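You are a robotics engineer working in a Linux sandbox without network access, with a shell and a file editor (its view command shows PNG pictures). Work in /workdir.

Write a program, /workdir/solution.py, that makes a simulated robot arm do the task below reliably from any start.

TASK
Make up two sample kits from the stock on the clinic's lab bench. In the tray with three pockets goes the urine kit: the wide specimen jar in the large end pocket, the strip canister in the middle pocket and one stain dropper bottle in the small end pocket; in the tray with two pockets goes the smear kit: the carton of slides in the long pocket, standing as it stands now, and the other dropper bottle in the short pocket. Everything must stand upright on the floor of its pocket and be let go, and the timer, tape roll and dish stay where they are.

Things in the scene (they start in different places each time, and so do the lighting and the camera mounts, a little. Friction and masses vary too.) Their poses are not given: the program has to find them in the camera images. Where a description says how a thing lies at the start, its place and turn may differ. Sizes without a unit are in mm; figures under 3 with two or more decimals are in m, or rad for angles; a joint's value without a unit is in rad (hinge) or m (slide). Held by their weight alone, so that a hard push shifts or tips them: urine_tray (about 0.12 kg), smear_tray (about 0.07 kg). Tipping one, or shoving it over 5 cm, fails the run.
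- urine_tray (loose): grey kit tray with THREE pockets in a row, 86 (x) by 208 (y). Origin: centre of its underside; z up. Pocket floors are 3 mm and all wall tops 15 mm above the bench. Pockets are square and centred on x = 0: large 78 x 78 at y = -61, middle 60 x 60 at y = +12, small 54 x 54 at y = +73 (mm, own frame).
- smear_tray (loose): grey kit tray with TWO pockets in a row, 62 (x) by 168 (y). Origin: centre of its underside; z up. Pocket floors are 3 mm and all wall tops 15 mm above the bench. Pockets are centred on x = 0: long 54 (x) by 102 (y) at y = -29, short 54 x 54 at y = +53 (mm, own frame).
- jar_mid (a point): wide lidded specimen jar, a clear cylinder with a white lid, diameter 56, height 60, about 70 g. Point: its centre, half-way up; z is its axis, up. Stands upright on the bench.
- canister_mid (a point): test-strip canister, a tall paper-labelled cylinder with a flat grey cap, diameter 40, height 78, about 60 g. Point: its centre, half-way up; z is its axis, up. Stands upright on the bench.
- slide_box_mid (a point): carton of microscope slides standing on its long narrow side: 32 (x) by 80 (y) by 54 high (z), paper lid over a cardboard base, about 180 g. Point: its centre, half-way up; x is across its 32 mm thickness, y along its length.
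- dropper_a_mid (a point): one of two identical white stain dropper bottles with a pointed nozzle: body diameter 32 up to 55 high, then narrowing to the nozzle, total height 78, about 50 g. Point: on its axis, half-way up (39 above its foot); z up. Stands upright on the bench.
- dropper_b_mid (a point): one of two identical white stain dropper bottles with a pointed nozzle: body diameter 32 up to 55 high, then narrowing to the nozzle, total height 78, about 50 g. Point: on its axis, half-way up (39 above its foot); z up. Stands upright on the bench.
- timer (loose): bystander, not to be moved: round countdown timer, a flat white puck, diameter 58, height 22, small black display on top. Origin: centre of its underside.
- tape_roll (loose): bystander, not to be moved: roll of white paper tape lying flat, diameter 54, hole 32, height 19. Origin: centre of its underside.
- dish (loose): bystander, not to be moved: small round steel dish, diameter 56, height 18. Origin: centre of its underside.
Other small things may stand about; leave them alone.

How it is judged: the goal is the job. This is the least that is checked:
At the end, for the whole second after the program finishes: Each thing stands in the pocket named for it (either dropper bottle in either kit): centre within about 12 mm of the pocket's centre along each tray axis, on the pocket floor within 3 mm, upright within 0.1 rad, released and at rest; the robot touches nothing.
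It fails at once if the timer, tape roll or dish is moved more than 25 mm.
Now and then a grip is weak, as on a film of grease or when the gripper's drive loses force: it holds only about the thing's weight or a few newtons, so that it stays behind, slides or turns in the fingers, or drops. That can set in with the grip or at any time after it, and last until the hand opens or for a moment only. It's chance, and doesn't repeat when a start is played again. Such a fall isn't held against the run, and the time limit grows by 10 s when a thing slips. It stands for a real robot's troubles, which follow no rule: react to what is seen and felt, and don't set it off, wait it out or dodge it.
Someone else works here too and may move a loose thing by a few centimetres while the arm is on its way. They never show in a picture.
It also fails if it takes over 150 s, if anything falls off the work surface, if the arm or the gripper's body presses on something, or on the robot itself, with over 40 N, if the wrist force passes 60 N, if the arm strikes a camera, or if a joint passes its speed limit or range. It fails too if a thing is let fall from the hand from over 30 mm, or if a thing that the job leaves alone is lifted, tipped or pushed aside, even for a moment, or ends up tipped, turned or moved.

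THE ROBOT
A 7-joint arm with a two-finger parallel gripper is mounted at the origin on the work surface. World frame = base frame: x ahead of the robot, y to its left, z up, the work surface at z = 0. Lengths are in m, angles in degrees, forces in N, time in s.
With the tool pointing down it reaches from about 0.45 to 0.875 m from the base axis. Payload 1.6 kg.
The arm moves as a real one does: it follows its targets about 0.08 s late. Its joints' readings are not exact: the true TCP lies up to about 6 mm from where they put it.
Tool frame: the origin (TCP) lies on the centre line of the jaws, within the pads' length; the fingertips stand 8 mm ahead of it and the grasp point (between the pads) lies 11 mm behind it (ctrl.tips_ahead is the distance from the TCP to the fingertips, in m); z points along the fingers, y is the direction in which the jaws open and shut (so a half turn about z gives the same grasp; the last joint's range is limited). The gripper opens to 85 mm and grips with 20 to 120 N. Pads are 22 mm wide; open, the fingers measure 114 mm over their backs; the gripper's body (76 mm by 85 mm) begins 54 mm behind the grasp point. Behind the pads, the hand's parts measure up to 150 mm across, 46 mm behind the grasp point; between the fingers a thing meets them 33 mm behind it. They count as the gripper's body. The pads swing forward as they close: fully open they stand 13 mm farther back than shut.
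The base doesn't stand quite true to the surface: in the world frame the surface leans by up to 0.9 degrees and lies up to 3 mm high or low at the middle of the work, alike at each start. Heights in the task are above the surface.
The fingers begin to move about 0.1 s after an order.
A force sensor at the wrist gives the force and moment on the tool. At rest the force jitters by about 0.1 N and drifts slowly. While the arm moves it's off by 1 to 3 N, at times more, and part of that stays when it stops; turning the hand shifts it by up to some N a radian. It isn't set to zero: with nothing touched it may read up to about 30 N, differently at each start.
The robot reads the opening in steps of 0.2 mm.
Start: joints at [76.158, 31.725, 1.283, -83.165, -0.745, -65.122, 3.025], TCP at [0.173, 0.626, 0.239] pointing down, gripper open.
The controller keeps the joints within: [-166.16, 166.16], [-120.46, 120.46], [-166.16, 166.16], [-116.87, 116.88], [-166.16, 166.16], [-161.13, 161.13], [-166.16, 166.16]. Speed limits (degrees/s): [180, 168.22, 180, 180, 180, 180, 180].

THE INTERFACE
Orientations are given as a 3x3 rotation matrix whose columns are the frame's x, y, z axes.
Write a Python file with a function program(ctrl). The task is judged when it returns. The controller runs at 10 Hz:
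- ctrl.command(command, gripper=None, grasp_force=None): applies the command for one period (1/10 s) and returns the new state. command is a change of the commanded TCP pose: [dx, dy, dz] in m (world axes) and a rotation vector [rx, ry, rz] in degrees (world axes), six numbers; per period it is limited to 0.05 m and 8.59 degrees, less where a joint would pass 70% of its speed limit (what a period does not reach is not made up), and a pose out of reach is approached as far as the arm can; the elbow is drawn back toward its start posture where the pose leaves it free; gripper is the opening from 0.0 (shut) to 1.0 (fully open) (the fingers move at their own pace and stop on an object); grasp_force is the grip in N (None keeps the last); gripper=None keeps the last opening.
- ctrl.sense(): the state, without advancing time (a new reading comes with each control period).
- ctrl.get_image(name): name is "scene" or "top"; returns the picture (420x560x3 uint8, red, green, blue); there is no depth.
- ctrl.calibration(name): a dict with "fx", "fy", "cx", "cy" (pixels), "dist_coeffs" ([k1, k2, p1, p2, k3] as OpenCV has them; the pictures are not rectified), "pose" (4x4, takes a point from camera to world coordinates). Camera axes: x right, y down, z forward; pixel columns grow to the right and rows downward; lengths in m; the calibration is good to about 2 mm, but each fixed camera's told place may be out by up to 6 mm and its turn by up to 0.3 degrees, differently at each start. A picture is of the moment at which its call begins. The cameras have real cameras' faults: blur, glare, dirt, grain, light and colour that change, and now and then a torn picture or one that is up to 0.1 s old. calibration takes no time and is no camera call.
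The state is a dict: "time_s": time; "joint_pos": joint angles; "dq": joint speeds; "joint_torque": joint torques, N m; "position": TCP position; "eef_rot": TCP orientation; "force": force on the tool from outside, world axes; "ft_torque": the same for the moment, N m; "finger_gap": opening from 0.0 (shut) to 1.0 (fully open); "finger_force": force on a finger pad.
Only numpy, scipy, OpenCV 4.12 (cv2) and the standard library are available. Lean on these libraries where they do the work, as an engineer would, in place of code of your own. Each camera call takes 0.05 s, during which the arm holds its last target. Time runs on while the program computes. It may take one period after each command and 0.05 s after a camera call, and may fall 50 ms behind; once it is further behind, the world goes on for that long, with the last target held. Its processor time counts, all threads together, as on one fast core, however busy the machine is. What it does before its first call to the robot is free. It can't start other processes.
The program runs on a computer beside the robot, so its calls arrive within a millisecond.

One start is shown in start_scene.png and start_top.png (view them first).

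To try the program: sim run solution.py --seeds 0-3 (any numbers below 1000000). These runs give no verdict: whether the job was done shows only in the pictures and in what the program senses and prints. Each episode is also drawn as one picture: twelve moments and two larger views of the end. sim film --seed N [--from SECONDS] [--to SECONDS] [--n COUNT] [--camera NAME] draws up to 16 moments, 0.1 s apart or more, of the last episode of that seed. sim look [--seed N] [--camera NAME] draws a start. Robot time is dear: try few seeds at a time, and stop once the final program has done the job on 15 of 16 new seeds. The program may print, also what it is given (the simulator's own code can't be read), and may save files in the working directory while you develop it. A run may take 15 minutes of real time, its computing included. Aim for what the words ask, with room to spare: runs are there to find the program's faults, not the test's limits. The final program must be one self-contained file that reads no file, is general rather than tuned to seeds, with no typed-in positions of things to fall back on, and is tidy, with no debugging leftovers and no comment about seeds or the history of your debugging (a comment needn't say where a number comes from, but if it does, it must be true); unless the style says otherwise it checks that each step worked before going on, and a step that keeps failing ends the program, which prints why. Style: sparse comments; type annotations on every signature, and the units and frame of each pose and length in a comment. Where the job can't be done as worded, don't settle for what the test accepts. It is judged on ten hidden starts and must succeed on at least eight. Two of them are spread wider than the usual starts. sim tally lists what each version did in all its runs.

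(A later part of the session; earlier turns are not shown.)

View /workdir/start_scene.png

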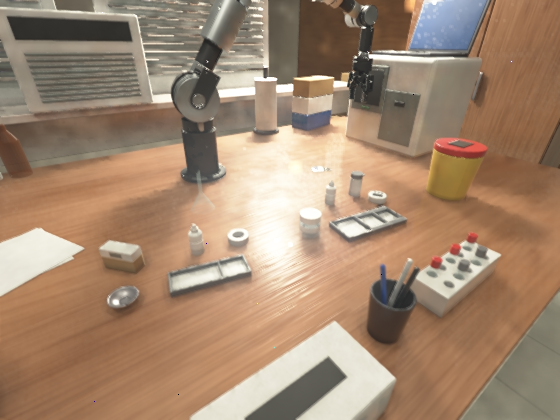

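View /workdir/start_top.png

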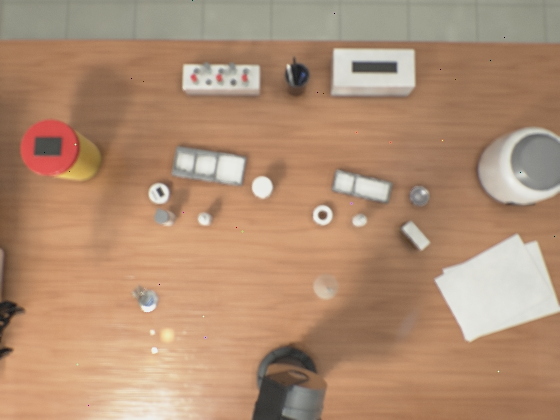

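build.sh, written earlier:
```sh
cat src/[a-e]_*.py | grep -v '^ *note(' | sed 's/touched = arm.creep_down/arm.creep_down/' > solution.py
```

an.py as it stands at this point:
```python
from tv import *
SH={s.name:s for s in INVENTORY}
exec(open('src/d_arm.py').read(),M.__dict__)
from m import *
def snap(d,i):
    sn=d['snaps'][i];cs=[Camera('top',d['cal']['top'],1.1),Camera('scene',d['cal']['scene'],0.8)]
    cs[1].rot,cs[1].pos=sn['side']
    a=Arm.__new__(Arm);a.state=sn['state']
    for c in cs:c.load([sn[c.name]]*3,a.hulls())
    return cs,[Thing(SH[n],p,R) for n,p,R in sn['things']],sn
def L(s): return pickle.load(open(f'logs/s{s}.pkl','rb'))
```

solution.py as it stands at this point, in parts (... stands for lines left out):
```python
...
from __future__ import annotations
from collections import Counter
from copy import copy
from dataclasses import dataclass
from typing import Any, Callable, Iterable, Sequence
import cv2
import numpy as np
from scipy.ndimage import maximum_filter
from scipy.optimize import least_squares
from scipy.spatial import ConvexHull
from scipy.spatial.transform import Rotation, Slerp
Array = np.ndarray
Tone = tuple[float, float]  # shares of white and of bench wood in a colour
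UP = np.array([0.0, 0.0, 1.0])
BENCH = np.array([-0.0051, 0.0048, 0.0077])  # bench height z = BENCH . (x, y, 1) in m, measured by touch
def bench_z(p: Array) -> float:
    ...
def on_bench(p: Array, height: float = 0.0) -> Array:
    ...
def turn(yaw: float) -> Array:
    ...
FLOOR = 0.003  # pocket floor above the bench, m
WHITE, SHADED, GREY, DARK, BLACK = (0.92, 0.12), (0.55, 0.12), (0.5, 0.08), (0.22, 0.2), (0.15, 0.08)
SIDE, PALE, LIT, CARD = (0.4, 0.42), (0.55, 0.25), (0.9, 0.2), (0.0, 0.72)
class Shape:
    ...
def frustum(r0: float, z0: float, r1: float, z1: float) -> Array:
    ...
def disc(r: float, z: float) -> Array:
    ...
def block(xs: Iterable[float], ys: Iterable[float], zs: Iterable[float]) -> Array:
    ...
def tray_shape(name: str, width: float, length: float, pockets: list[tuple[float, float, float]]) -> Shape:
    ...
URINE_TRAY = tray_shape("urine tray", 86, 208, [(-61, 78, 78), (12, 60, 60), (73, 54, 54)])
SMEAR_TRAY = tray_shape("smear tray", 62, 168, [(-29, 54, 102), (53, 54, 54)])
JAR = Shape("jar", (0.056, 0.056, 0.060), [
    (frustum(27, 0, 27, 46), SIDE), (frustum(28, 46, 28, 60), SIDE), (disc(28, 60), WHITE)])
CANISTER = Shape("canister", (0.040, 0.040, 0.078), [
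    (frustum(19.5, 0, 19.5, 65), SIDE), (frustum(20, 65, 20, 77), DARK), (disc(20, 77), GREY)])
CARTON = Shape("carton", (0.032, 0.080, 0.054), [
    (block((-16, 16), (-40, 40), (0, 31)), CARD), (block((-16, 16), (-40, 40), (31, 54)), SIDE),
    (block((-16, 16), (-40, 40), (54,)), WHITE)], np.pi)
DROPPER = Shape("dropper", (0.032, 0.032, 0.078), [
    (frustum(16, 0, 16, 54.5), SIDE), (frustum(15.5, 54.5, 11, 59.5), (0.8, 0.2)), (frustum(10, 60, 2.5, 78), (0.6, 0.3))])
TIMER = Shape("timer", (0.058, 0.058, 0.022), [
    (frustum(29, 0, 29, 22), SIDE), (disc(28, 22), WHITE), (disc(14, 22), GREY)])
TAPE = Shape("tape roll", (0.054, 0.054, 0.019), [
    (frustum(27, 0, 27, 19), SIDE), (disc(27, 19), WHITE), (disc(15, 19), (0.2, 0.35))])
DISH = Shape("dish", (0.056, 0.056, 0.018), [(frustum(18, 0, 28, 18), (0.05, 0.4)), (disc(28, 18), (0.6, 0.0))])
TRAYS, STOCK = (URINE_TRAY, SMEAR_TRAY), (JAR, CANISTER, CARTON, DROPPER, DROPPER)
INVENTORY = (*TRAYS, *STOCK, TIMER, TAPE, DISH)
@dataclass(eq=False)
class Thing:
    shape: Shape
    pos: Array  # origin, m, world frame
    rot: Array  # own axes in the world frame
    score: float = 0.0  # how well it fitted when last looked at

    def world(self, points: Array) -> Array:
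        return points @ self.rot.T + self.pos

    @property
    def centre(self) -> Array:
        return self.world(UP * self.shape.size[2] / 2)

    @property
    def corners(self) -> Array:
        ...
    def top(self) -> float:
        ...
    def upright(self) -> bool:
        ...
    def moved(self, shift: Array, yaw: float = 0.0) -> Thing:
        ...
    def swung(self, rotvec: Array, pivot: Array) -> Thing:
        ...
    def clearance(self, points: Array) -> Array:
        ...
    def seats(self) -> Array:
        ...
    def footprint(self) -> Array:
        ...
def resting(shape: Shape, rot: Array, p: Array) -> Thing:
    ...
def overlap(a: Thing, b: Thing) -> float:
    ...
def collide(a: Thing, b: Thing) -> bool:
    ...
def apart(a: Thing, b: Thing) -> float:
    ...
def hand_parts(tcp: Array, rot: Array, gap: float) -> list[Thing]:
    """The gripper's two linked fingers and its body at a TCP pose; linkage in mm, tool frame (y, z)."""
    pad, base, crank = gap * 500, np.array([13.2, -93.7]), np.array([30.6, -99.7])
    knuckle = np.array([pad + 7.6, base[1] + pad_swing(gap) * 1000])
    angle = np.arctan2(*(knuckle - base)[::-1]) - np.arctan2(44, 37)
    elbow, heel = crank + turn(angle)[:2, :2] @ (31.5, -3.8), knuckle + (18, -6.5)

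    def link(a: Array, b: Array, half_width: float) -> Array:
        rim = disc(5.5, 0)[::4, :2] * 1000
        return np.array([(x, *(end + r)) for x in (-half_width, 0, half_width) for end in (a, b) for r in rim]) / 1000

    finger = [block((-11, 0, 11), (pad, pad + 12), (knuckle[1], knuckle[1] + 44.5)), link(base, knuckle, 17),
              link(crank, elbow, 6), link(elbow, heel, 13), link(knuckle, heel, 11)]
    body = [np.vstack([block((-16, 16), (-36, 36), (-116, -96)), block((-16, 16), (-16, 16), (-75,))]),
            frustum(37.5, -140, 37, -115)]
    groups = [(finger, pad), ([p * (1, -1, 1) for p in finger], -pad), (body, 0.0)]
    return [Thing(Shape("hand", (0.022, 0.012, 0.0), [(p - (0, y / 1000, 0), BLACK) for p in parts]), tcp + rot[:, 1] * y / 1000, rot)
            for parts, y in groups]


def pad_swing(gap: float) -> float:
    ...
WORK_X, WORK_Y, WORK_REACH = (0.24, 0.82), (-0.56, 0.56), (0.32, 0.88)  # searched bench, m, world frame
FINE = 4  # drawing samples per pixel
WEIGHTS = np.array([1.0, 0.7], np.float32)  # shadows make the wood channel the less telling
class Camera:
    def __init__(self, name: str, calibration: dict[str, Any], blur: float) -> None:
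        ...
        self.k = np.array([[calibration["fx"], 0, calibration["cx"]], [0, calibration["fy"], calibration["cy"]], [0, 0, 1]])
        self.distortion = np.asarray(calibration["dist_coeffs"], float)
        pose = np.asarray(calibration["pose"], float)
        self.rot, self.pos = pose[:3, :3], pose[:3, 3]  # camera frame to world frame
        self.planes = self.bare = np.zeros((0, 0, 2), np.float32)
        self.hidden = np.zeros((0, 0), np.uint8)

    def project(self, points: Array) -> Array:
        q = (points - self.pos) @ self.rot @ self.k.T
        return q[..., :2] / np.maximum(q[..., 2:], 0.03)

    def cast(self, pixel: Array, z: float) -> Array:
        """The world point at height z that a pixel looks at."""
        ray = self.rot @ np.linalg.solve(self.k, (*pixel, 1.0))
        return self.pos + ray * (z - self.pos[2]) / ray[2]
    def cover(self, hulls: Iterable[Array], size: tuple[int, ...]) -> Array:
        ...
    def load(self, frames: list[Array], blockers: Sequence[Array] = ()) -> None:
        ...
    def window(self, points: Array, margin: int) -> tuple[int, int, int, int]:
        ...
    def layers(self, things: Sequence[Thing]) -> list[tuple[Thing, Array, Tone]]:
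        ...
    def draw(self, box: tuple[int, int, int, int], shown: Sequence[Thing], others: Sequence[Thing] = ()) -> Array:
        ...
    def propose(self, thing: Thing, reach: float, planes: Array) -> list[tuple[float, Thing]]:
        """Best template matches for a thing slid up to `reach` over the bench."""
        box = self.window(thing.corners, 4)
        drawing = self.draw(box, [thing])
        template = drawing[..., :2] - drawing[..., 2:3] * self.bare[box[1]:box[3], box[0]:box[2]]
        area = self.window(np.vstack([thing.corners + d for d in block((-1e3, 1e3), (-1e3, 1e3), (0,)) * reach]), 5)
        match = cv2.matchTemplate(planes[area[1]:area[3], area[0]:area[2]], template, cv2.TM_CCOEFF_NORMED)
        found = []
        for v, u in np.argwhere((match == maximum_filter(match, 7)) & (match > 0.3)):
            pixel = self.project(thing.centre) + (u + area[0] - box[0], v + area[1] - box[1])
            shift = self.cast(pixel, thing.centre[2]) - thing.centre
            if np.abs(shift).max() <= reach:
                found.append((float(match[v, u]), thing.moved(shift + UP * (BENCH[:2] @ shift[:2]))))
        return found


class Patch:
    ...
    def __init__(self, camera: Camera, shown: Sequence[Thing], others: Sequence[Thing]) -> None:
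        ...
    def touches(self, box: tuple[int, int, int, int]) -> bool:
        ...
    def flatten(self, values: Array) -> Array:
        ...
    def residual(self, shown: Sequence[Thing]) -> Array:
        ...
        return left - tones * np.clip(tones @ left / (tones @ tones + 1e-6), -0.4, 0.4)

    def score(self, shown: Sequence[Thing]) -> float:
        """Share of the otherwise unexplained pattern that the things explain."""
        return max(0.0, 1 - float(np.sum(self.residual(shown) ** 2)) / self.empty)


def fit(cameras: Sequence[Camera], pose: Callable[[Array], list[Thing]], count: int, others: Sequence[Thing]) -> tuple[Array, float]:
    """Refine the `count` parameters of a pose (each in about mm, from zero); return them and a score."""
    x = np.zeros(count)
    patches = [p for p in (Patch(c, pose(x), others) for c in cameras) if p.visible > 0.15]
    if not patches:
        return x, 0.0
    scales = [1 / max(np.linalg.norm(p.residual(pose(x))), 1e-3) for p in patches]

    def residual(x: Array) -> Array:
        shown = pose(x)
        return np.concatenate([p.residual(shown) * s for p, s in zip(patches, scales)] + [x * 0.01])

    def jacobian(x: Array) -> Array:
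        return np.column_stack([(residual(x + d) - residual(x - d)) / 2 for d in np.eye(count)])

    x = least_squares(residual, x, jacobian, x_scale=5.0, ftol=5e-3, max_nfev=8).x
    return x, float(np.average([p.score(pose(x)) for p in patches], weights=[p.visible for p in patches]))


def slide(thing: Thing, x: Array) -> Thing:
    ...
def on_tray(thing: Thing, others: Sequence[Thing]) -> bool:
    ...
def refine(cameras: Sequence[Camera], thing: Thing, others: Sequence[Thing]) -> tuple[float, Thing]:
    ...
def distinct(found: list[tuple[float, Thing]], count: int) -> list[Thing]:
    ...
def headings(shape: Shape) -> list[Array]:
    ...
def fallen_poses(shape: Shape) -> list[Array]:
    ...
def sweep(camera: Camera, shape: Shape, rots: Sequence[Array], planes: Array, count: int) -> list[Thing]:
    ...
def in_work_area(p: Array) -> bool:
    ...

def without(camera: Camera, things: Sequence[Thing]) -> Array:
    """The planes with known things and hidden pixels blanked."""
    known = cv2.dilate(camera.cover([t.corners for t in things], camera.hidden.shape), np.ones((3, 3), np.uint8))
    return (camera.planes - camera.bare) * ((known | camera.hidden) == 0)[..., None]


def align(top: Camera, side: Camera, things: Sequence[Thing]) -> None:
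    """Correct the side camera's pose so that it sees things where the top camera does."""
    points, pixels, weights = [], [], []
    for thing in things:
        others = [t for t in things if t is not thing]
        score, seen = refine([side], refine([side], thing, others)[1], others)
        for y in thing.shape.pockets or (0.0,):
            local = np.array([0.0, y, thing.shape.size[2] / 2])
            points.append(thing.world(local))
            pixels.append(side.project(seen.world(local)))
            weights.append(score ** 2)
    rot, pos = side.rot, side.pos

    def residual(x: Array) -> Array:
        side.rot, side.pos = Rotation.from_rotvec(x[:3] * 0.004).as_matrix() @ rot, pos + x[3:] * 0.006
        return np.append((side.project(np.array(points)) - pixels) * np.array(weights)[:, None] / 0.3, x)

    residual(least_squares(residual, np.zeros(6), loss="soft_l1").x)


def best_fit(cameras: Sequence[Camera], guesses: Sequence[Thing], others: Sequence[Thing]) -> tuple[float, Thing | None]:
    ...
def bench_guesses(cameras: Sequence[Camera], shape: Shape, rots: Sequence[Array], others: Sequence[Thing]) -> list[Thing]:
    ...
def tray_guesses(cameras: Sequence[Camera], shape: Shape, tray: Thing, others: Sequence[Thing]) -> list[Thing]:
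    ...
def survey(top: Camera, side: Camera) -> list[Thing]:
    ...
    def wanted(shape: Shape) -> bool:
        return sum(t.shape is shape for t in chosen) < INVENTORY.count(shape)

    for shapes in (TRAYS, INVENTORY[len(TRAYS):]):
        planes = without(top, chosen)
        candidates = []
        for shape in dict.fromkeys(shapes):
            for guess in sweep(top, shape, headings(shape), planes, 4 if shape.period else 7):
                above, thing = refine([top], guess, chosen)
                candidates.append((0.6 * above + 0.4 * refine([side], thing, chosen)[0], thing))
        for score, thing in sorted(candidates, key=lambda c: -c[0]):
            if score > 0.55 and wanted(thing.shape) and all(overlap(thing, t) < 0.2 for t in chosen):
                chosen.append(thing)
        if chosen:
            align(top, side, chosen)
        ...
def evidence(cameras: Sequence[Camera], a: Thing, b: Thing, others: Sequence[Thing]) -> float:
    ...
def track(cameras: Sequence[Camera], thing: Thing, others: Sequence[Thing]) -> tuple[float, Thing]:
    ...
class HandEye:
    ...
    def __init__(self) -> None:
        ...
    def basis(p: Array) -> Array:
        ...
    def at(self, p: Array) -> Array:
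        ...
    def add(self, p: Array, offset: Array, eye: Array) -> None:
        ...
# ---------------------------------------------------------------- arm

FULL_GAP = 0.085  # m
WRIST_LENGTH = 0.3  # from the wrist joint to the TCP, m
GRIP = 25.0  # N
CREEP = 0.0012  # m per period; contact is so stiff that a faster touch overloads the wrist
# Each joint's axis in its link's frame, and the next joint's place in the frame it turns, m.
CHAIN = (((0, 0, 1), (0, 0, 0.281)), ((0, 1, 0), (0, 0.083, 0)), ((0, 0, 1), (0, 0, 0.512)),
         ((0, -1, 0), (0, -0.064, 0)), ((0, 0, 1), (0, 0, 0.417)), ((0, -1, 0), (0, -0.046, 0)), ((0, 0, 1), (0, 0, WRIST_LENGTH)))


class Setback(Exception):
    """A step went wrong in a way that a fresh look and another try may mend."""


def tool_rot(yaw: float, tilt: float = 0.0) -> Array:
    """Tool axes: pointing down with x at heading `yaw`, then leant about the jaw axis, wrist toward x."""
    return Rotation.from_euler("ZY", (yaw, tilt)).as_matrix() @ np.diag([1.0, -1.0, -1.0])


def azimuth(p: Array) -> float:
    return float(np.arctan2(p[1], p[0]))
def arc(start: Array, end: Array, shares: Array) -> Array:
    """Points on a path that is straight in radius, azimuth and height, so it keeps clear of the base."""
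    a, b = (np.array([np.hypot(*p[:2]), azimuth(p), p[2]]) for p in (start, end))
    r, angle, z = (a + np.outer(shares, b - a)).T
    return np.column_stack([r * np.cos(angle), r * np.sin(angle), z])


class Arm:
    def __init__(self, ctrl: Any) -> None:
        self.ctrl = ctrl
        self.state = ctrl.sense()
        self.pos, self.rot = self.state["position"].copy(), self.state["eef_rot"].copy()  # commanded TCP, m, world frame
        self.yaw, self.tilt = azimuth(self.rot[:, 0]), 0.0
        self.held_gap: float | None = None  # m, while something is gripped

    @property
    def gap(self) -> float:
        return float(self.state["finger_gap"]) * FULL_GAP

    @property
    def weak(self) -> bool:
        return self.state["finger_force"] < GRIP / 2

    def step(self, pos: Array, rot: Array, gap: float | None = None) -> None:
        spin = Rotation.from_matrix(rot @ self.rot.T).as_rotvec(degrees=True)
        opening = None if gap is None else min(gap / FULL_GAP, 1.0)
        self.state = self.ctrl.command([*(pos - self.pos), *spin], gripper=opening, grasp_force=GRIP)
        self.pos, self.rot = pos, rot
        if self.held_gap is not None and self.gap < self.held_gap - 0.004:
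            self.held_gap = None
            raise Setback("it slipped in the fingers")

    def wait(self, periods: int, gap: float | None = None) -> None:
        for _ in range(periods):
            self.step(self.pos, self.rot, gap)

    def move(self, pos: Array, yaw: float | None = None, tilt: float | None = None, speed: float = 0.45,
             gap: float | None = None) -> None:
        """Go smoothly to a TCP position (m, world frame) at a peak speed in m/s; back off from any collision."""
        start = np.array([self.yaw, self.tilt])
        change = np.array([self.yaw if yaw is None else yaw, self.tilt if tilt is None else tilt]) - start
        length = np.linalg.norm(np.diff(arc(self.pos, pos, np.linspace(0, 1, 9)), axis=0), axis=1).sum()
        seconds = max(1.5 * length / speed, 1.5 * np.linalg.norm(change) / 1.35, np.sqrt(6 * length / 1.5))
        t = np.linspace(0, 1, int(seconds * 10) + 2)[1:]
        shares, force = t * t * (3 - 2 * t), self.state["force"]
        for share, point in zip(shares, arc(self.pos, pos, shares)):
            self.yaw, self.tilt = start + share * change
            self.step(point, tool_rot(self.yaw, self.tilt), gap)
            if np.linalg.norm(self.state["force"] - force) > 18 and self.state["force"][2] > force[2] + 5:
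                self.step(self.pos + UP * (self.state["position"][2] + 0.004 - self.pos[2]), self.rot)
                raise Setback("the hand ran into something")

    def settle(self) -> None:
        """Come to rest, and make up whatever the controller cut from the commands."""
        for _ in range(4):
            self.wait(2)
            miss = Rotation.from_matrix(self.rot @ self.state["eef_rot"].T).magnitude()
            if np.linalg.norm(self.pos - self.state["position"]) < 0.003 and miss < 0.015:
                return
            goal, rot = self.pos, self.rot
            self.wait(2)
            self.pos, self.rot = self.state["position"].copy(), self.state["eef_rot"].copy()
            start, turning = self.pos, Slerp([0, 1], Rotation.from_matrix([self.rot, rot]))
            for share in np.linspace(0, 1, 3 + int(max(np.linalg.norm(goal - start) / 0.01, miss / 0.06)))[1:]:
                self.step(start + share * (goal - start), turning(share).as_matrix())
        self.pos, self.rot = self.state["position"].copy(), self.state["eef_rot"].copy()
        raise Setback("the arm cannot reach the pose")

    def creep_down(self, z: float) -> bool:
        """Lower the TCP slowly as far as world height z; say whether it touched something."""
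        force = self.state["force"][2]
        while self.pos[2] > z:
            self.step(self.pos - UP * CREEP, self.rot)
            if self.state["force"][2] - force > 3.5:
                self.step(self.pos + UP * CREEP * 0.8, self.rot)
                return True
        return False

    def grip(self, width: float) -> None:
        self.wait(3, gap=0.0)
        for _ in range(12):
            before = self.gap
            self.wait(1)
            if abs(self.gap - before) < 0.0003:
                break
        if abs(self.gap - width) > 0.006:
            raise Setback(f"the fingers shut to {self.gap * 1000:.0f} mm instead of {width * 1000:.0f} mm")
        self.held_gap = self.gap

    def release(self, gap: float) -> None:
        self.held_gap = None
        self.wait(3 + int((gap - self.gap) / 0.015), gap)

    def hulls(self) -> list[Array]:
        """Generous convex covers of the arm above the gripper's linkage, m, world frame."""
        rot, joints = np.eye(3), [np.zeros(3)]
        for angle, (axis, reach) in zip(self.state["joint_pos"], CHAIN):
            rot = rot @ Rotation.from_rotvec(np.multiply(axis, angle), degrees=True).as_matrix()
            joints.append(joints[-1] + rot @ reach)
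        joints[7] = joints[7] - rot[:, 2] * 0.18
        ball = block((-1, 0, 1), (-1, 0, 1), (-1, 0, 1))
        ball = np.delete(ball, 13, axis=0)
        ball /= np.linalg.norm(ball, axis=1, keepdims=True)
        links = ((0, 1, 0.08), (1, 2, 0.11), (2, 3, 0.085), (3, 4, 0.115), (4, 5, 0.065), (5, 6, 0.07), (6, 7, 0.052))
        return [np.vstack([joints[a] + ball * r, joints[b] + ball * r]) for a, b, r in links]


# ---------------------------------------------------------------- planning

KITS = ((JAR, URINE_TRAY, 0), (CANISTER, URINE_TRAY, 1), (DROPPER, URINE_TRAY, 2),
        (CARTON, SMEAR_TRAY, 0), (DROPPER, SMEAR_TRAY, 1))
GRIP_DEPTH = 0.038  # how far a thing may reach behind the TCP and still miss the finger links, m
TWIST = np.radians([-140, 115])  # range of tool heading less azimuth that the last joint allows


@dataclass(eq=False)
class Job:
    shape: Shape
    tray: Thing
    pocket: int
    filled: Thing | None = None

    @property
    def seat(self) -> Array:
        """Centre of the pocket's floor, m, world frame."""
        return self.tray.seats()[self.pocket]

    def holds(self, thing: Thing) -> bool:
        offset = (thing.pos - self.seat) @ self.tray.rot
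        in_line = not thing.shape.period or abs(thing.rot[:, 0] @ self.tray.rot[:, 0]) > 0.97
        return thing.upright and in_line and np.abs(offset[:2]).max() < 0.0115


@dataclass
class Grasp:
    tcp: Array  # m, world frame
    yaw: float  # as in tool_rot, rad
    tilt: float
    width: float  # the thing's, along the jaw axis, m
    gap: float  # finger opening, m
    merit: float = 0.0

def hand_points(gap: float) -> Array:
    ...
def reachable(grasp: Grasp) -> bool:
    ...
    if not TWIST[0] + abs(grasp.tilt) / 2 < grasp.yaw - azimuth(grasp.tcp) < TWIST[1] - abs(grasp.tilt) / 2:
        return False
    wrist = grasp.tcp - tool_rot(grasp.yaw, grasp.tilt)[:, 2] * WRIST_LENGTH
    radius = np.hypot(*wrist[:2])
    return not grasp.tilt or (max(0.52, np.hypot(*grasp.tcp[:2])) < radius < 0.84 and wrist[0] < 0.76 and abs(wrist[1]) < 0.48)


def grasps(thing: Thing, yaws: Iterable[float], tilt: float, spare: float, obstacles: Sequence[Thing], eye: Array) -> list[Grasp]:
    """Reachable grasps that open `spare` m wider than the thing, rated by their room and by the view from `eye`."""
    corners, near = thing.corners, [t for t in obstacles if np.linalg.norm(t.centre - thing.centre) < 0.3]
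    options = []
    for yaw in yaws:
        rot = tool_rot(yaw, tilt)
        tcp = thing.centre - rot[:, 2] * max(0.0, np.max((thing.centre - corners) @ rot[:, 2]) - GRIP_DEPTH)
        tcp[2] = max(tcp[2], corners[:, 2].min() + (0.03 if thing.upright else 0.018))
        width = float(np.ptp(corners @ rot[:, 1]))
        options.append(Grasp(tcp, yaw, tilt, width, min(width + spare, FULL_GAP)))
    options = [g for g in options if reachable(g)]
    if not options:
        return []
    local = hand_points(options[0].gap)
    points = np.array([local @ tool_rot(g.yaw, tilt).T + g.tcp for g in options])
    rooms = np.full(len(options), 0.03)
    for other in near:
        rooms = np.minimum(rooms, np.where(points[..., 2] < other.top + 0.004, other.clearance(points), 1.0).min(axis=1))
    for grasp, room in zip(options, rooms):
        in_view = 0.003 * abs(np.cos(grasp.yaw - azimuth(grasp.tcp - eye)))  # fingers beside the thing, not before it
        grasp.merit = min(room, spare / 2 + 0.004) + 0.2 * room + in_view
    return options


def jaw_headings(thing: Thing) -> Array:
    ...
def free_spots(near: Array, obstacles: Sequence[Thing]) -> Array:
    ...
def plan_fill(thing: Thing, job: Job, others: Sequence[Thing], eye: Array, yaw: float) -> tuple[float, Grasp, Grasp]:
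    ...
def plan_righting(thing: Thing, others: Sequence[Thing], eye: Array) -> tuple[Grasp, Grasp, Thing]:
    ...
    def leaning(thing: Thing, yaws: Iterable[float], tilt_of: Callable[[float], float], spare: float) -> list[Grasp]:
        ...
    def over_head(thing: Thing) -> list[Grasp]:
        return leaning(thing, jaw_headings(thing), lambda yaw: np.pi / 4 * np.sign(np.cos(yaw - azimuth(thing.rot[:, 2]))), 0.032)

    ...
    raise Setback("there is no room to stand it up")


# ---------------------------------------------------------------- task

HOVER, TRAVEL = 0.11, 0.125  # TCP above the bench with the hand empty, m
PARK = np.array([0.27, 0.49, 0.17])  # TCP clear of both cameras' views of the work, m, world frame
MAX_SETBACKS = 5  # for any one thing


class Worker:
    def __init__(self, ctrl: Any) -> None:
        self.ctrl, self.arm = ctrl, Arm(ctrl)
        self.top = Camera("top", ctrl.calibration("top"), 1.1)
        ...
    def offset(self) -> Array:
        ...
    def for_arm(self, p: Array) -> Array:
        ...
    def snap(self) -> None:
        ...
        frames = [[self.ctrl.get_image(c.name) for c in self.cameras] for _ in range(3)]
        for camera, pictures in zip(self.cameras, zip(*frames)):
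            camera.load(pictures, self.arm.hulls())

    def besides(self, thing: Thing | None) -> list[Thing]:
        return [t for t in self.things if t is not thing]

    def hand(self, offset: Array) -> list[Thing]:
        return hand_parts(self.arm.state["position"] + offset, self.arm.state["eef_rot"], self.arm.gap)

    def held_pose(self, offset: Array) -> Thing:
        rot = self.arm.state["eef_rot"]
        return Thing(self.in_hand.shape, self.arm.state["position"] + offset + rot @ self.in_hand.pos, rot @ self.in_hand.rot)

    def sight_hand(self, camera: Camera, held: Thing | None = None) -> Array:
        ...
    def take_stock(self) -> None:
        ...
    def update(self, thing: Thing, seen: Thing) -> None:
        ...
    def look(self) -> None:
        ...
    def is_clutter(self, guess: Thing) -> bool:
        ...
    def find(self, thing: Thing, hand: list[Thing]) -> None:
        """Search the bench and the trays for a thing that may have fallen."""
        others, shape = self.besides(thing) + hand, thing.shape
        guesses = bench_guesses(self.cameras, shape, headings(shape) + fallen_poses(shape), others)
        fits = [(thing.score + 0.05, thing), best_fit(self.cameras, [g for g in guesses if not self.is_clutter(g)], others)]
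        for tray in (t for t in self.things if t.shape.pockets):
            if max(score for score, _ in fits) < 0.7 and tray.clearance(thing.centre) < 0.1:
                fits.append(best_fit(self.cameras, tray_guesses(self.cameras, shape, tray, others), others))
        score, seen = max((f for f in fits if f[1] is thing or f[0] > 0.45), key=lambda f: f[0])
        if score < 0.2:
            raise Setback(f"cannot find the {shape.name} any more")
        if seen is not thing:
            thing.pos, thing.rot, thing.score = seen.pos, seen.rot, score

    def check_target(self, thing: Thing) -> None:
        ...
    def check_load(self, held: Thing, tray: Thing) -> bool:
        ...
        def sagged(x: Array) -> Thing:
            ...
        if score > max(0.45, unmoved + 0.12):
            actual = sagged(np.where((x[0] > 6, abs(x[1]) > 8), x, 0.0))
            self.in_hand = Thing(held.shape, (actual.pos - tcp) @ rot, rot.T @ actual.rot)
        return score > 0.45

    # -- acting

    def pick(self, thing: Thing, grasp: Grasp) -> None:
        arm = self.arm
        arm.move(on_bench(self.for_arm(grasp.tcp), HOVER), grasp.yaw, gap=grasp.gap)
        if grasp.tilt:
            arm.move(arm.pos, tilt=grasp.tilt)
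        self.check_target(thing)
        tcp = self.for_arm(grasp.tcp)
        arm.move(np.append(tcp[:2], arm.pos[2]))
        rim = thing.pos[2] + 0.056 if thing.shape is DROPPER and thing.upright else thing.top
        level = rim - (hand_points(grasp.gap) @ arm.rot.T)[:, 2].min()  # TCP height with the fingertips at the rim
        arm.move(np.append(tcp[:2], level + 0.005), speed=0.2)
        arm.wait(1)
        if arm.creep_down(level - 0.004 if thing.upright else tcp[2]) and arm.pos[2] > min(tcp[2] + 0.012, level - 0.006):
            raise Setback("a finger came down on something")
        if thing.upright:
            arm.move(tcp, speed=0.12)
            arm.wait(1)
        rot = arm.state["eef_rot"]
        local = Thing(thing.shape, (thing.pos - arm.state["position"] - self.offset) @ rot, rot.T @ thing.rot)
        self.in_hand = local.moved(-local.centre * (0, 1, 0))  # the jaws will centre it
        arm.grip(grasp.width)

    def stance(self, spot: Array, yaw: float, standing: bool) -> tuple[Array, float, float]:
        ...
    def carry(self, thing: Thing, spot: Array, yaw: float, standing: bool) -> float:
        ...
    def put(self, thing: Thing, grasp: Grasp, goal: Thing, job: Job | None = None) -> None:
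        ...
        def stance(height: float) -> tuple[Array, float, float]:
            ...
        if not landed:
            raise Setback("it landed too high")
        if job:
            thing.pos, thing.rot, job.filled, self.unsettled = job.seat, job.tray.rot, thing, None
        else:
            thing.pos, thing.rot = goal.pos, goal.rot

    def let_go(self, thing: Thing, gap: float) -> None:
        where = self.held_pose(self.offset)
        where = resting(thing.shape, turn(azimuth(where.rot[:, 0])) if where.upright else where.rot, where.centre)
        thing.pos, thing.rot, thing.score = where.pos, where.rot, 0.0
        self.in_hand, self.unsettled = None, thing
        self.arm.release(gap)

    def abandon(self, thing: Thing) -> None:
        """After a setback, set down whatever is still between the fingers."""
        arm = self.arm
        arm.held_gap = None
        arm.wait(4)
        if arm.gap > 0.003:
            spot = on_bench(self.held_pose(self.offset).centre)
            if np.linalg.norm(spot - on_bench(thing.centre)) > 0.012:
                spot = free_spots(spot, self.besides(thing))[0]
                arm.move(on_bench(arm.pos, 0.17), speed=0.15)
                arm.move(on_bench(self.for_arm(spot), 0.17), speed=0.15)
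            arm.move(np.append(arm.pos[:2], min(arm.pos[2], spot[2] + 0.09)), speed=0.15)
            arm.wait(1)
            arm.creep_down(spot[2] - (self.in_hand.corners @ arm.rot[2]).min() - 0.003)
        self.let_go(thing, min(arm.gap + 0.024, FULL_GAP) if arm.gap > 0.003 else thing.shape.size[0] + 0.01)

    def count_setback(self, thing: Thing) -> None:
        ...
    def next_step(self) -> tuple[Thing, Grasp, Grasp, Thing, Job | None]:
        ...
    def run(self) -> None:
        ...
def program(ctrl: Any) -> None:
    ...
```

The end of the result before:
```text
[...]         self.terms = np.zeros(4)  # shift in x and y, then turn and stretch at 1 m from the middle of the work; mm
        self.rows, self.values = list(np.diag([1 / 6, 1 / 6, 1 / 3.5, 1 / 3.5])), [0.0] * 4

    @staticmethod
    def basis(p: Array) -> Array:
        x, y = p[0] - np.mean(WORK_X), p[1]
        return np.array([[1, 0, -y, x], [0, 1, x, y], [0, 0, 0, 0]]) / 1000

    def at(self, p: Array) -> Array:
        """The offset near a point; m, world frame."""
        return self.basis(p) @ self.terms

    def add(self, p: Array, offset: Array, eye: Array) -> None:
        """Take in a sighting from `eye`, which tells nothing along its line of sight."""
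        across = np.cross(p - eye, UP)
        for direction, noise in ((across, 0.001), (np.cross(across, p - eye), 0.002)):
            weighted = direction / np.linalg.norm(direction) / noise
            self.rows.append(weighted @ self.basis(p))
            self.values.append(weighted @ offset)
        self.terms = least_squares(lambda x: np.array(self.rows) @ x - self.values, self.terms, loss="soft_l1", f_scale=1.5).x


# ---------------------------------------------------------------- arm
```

```bash
cd /workdir; python3 - <<'E'
def sub(p,pairs):
    s=open(p).read()
    for a,b in pairs:
        assert a in s,a
        s=s.replace(a,b)
    open(p,'w').write(s)
sub('src/e_task.py',[
('''            if np.linalg.norm(spot - on_bench(thing.centre)) > 0.012:
''','''            clear = [thing.centre, *(job.seat for job in self.jobs if job.shape is thing.shape and not job.filled)]
            if all(np.linalg.norm(spot - on_bench(p)) > 0.012 for p in clear):
'''),
('''        if score < 0.2:
            raise Setback(f"cannot find the {shape.name} any more")
''','''        if score < 0.2:
            if all(job.filled is not thing for job in self.jobs):
                raise Setback(f"cannot find the {shape.name} any more")
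            print(f"{shape.name}: set down in its pocket and seen nowhere else, but too hard to see there")
'''),
("MAX_SETBACKS = 5  # for any one thing","MAX_SETBACKS = 5  # tries with one thing that leave it out of its pocket"),
('''        return leaning(thing, jaw_headings(thing), lambda yaw: np.pi / 4 * np.sign(np.cos(yaw - azimuth(thing.rot[:, 2]))), 0.032)
''','''        head = azimuth(thing.rot[:, 2])
        return leaning(thing, jaw_headings(thing), lambda yaw: np.copysign(np.pi / 4, np.cos(yaw - head)), 0.032)
'''),
("def grasps(thing: Thing, yaws: Iterable[float], tilt: float, spare: float, obstacles: Sequence[Thing], eye: Array) -> list[Grasp]:","def grasps(thing: Thing, yaws: Iterable[float], tilt: float, spare: float, obstacles: Sequence[Thing],\n           eye: Array) -> list[Grasp]:"),
("    def pick(self, thing: Thing, grasp: Grasp) -> None:\n",'    def pick(self, thing: Thing, grasp: Grasp) -> None:\n        """Hover, check the view, feel the way down past the thing\'s rim and grip it."""\n'),
("    def hand(self, offset: Array) -> list[Thing]:\n",'    def hand(self, offset: Array) -> list[Thing]:\n        """The gripper where the cameras see it, given the hand-eye offset (m, world frame)."""\n'),
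("    def let_go(self, thing: Thing, gap: float) -> None:\n",'    def let_go(self, thing: Thing, gap: float) -> None:\n        """Open the fingers to `gap` m and expect the thing below them."""\n'),
("    merit: float = 0.0\n","    merit: float = 0.0  # roughly the room to spare, m\n"),
("    tilt: float\n","    tilt: float  # as in tool_rot, rad\n"),
])
sub('src/d_arm.py',[
("back off from any collision.","back off if it lands on something."),
("((0, 0, 1), (0, 0, 0.512)),\n         ((0, -1, 0), (0, -0.064, 0)), ((0, 0, 1), (0, 0, 0.417)), ((0, -1, 0), (0, -0.046, 0)), ((0","((0, 0, 1), (0, 0, 0.512)),\n         ((0, -1, 0), (0, -0.064, 0)), ((0, 0, 1), (0, 0, 0.417)), ((0, -1, 0), (0, -0.046, 0)),\n         ((0"),
("gap: float | None = None) -> None:\n        spin",'gap: float | None = None) -> None:\n        """Command a TCP pose (m, world frame) and a finger opening (m) for one period."""\n        spin'),
("    def grip(self, width: float) -> None:\n",'    def grip(self, width: float) -> None:\n        """Shut the fingers on something `width` m wide."""\n'),
("        links = ((0, 1, 0.08)","        # Each link is a capsule: two joints and a radius in m.\n        links = ((0, 1, 0.08)"),
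])
sub('src/c_vision.py',[("def align(top: Camera, side: Camera,","def align(side: Camera,"),("align(top, side, chosen)","align(side, chosen)"),
("so that it sees things where the top camera does","so that it sees things where the top camera found them"),
("def fit(cameras: Sequence[Camera], pose: Callable[[Array], list[Thing]], count: int, others: Sequence[Thing]) -> tuple[Array, float]:","def fit(cameras: Sequence[Camera], pose: Callable[[Array], list[Thing]], count: int,\n        others: Sequence[Thing]) -> tuple[Array, float]:"),
("    def project(self, points: Array) -> Array:\n",'    def project(self, points: Array) -> Array:\n        """Undistorted pixels of points in m, world frame."""\n'),
("slid up to `reach` over","slid up to `reach` m over")])
sub('src/b_shapes.py',[('''    return [Thing(Shape("hand", (0.022, 0.012, 0.0), [(p - (0, y / 1000, 0), BLACK) for p in parts]), tcp + rot[:, 1] * y / 1000, rot)
            for parts, y in groups]''','''    return [Thing(Shape("hand", (0.022, 0.012, 0.0), [(p - (0, y / 1000, 0), BLACK) for p in parts]),
                  tcp + rot[:, 1] * y / 1000, rot) for parts, y in groups]'''),
("    def world(self, points: Array) -> Array:\n",'    def world(self, points: Array) -> Array:\n        """Points from its own frame to the world frame, m."""\n')])
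E
bash build.sh; python3 -c "import solution"; sim run solution.py --seeds 100-107 | tee f1.txt
cat > ends.py <<'E'
import sys,re,cv2,numpy as np
P=re.findall(r'seed (\d+) drawn, picture: (\S+)',open(sys.argv[1]).read());r=[]
for s,p in P:
    im=cv2.imread(p)[675:];a=np.hstack([im[130:300,130:480],im[190:360,730:1090]]);a=cv2.resize(a,None,fx=1.4,fy=1.4,interpolation=cv2.INTER_CUBIC)
    cv2.putText(a,s,(5,20),0,.7,(0,255,255),2);r.append(a)
if len(r)%2:r.append(r[-1]*0)
cv2.imwrite('x.png',np.vstack([np.hstack(r[i:i+2]) for i in range(0,len(r),2)]))
E
python3 ends.py f1.txt
```

View /workdir/x.png

```text
seed 100: ran (75.75 s, 8.25 s of it while the program computed)
  peaks (forces smoothed over 0.04 s; joint_speed as a share of its limit): {'wrist_N': 32.3, 'joint_speed': 0.27}
  printed:
    Both kits are made up.
seed 101: ran (79.33 s, 9.83 s of it while the program computed)
  peaks (forces smoothed over 0.04 s; joint_speed as a share of its limit): {'wrist_N': 28.54, 'joint_speed': 0.43}
  printed:
    Both kits are made up.
seed 102: ran (91.93 s, 10.93 s of it while the program computed)
  peaks (forces smoothed over 0.04 s; joint_speed as a share of its limit): {'wrist_N': 23.62, 'joint_speed': 0.65}; upsets: ['jar was moved 26 mm at 8.1 s']
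  printed:
    jar: it slipped in the fingers
    Both kits are made up.
seed 103: ran (85.36 s, 10.06 s of it while the program computed)
  peaks (forces smoothed over 0.04 s; joint_speed as a share of its limit): {'wrist_N': 15.0, 'joint_speed': 0.48}; upsets: ['jar was moved 18 mm at 6.7 s']
  printed:
    Both kits are made up.
seed 104: ran (84.84 s, 10.04 s of it while the program computed)
  peaks (forces smoothed over 0.04 s; joint_speed as a share of its limit): {'wrist_N': 13.68, 'joint_speed': 0.45}
  printed:
    Both kits are made up.
seed 105: ran (83.89 s, 9.79 s of it while the program computed)
  peaks (forces smoothed over 0.04 s; joint_speed as a share of its limit): {'wrist_N': 18.55, 'joint_speed': 0.43}; upsets: ['jar was moved 29 mm at 7.4 s']
  printed:
    Both kits are made up.
seed 106: ran (86.07 s, 11.37 s of it while the program computed)
  peaks (forces smoothed over 0.04 s; joint_speed as a share of its limit): {'wrist_N': 19.47, 'joint_speed': 0.49}
  printed:
    Both kits are made up.
seed 107: ran (102.55 s, 10.35 s of it while the program computed)
  peaks (forces smoothed over 0.04 s; joint_speed as a share of its limit): {'wrist_N': 17.95, 'joint_speed': 0.48}
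  printed:
    canister: it slipped in the fingers
    jar: it slipped in the fingers
    Both kits are made up.
seed 100 drawn, picture: /workdir/pics/film_81_100.png
seed 101 drawn, picture: /workdir/pics/film_81_101.png
seed 102 drawn, picture: /workdir/pics/film_81_102.png
seed 103 drawn, picture: /workdir/pics/film_81_103.png
seed 104 drawn, picture: /workdir/pics/film_81_104.png
seed 105 drawn, picture: /workdir/pics/film_81_105.png
seed 106 drawn, picture: /workdir/pics/film_81_106.png
seed 107 drawn, picture: /workdir/pics/film_81_107.png
8 run
```

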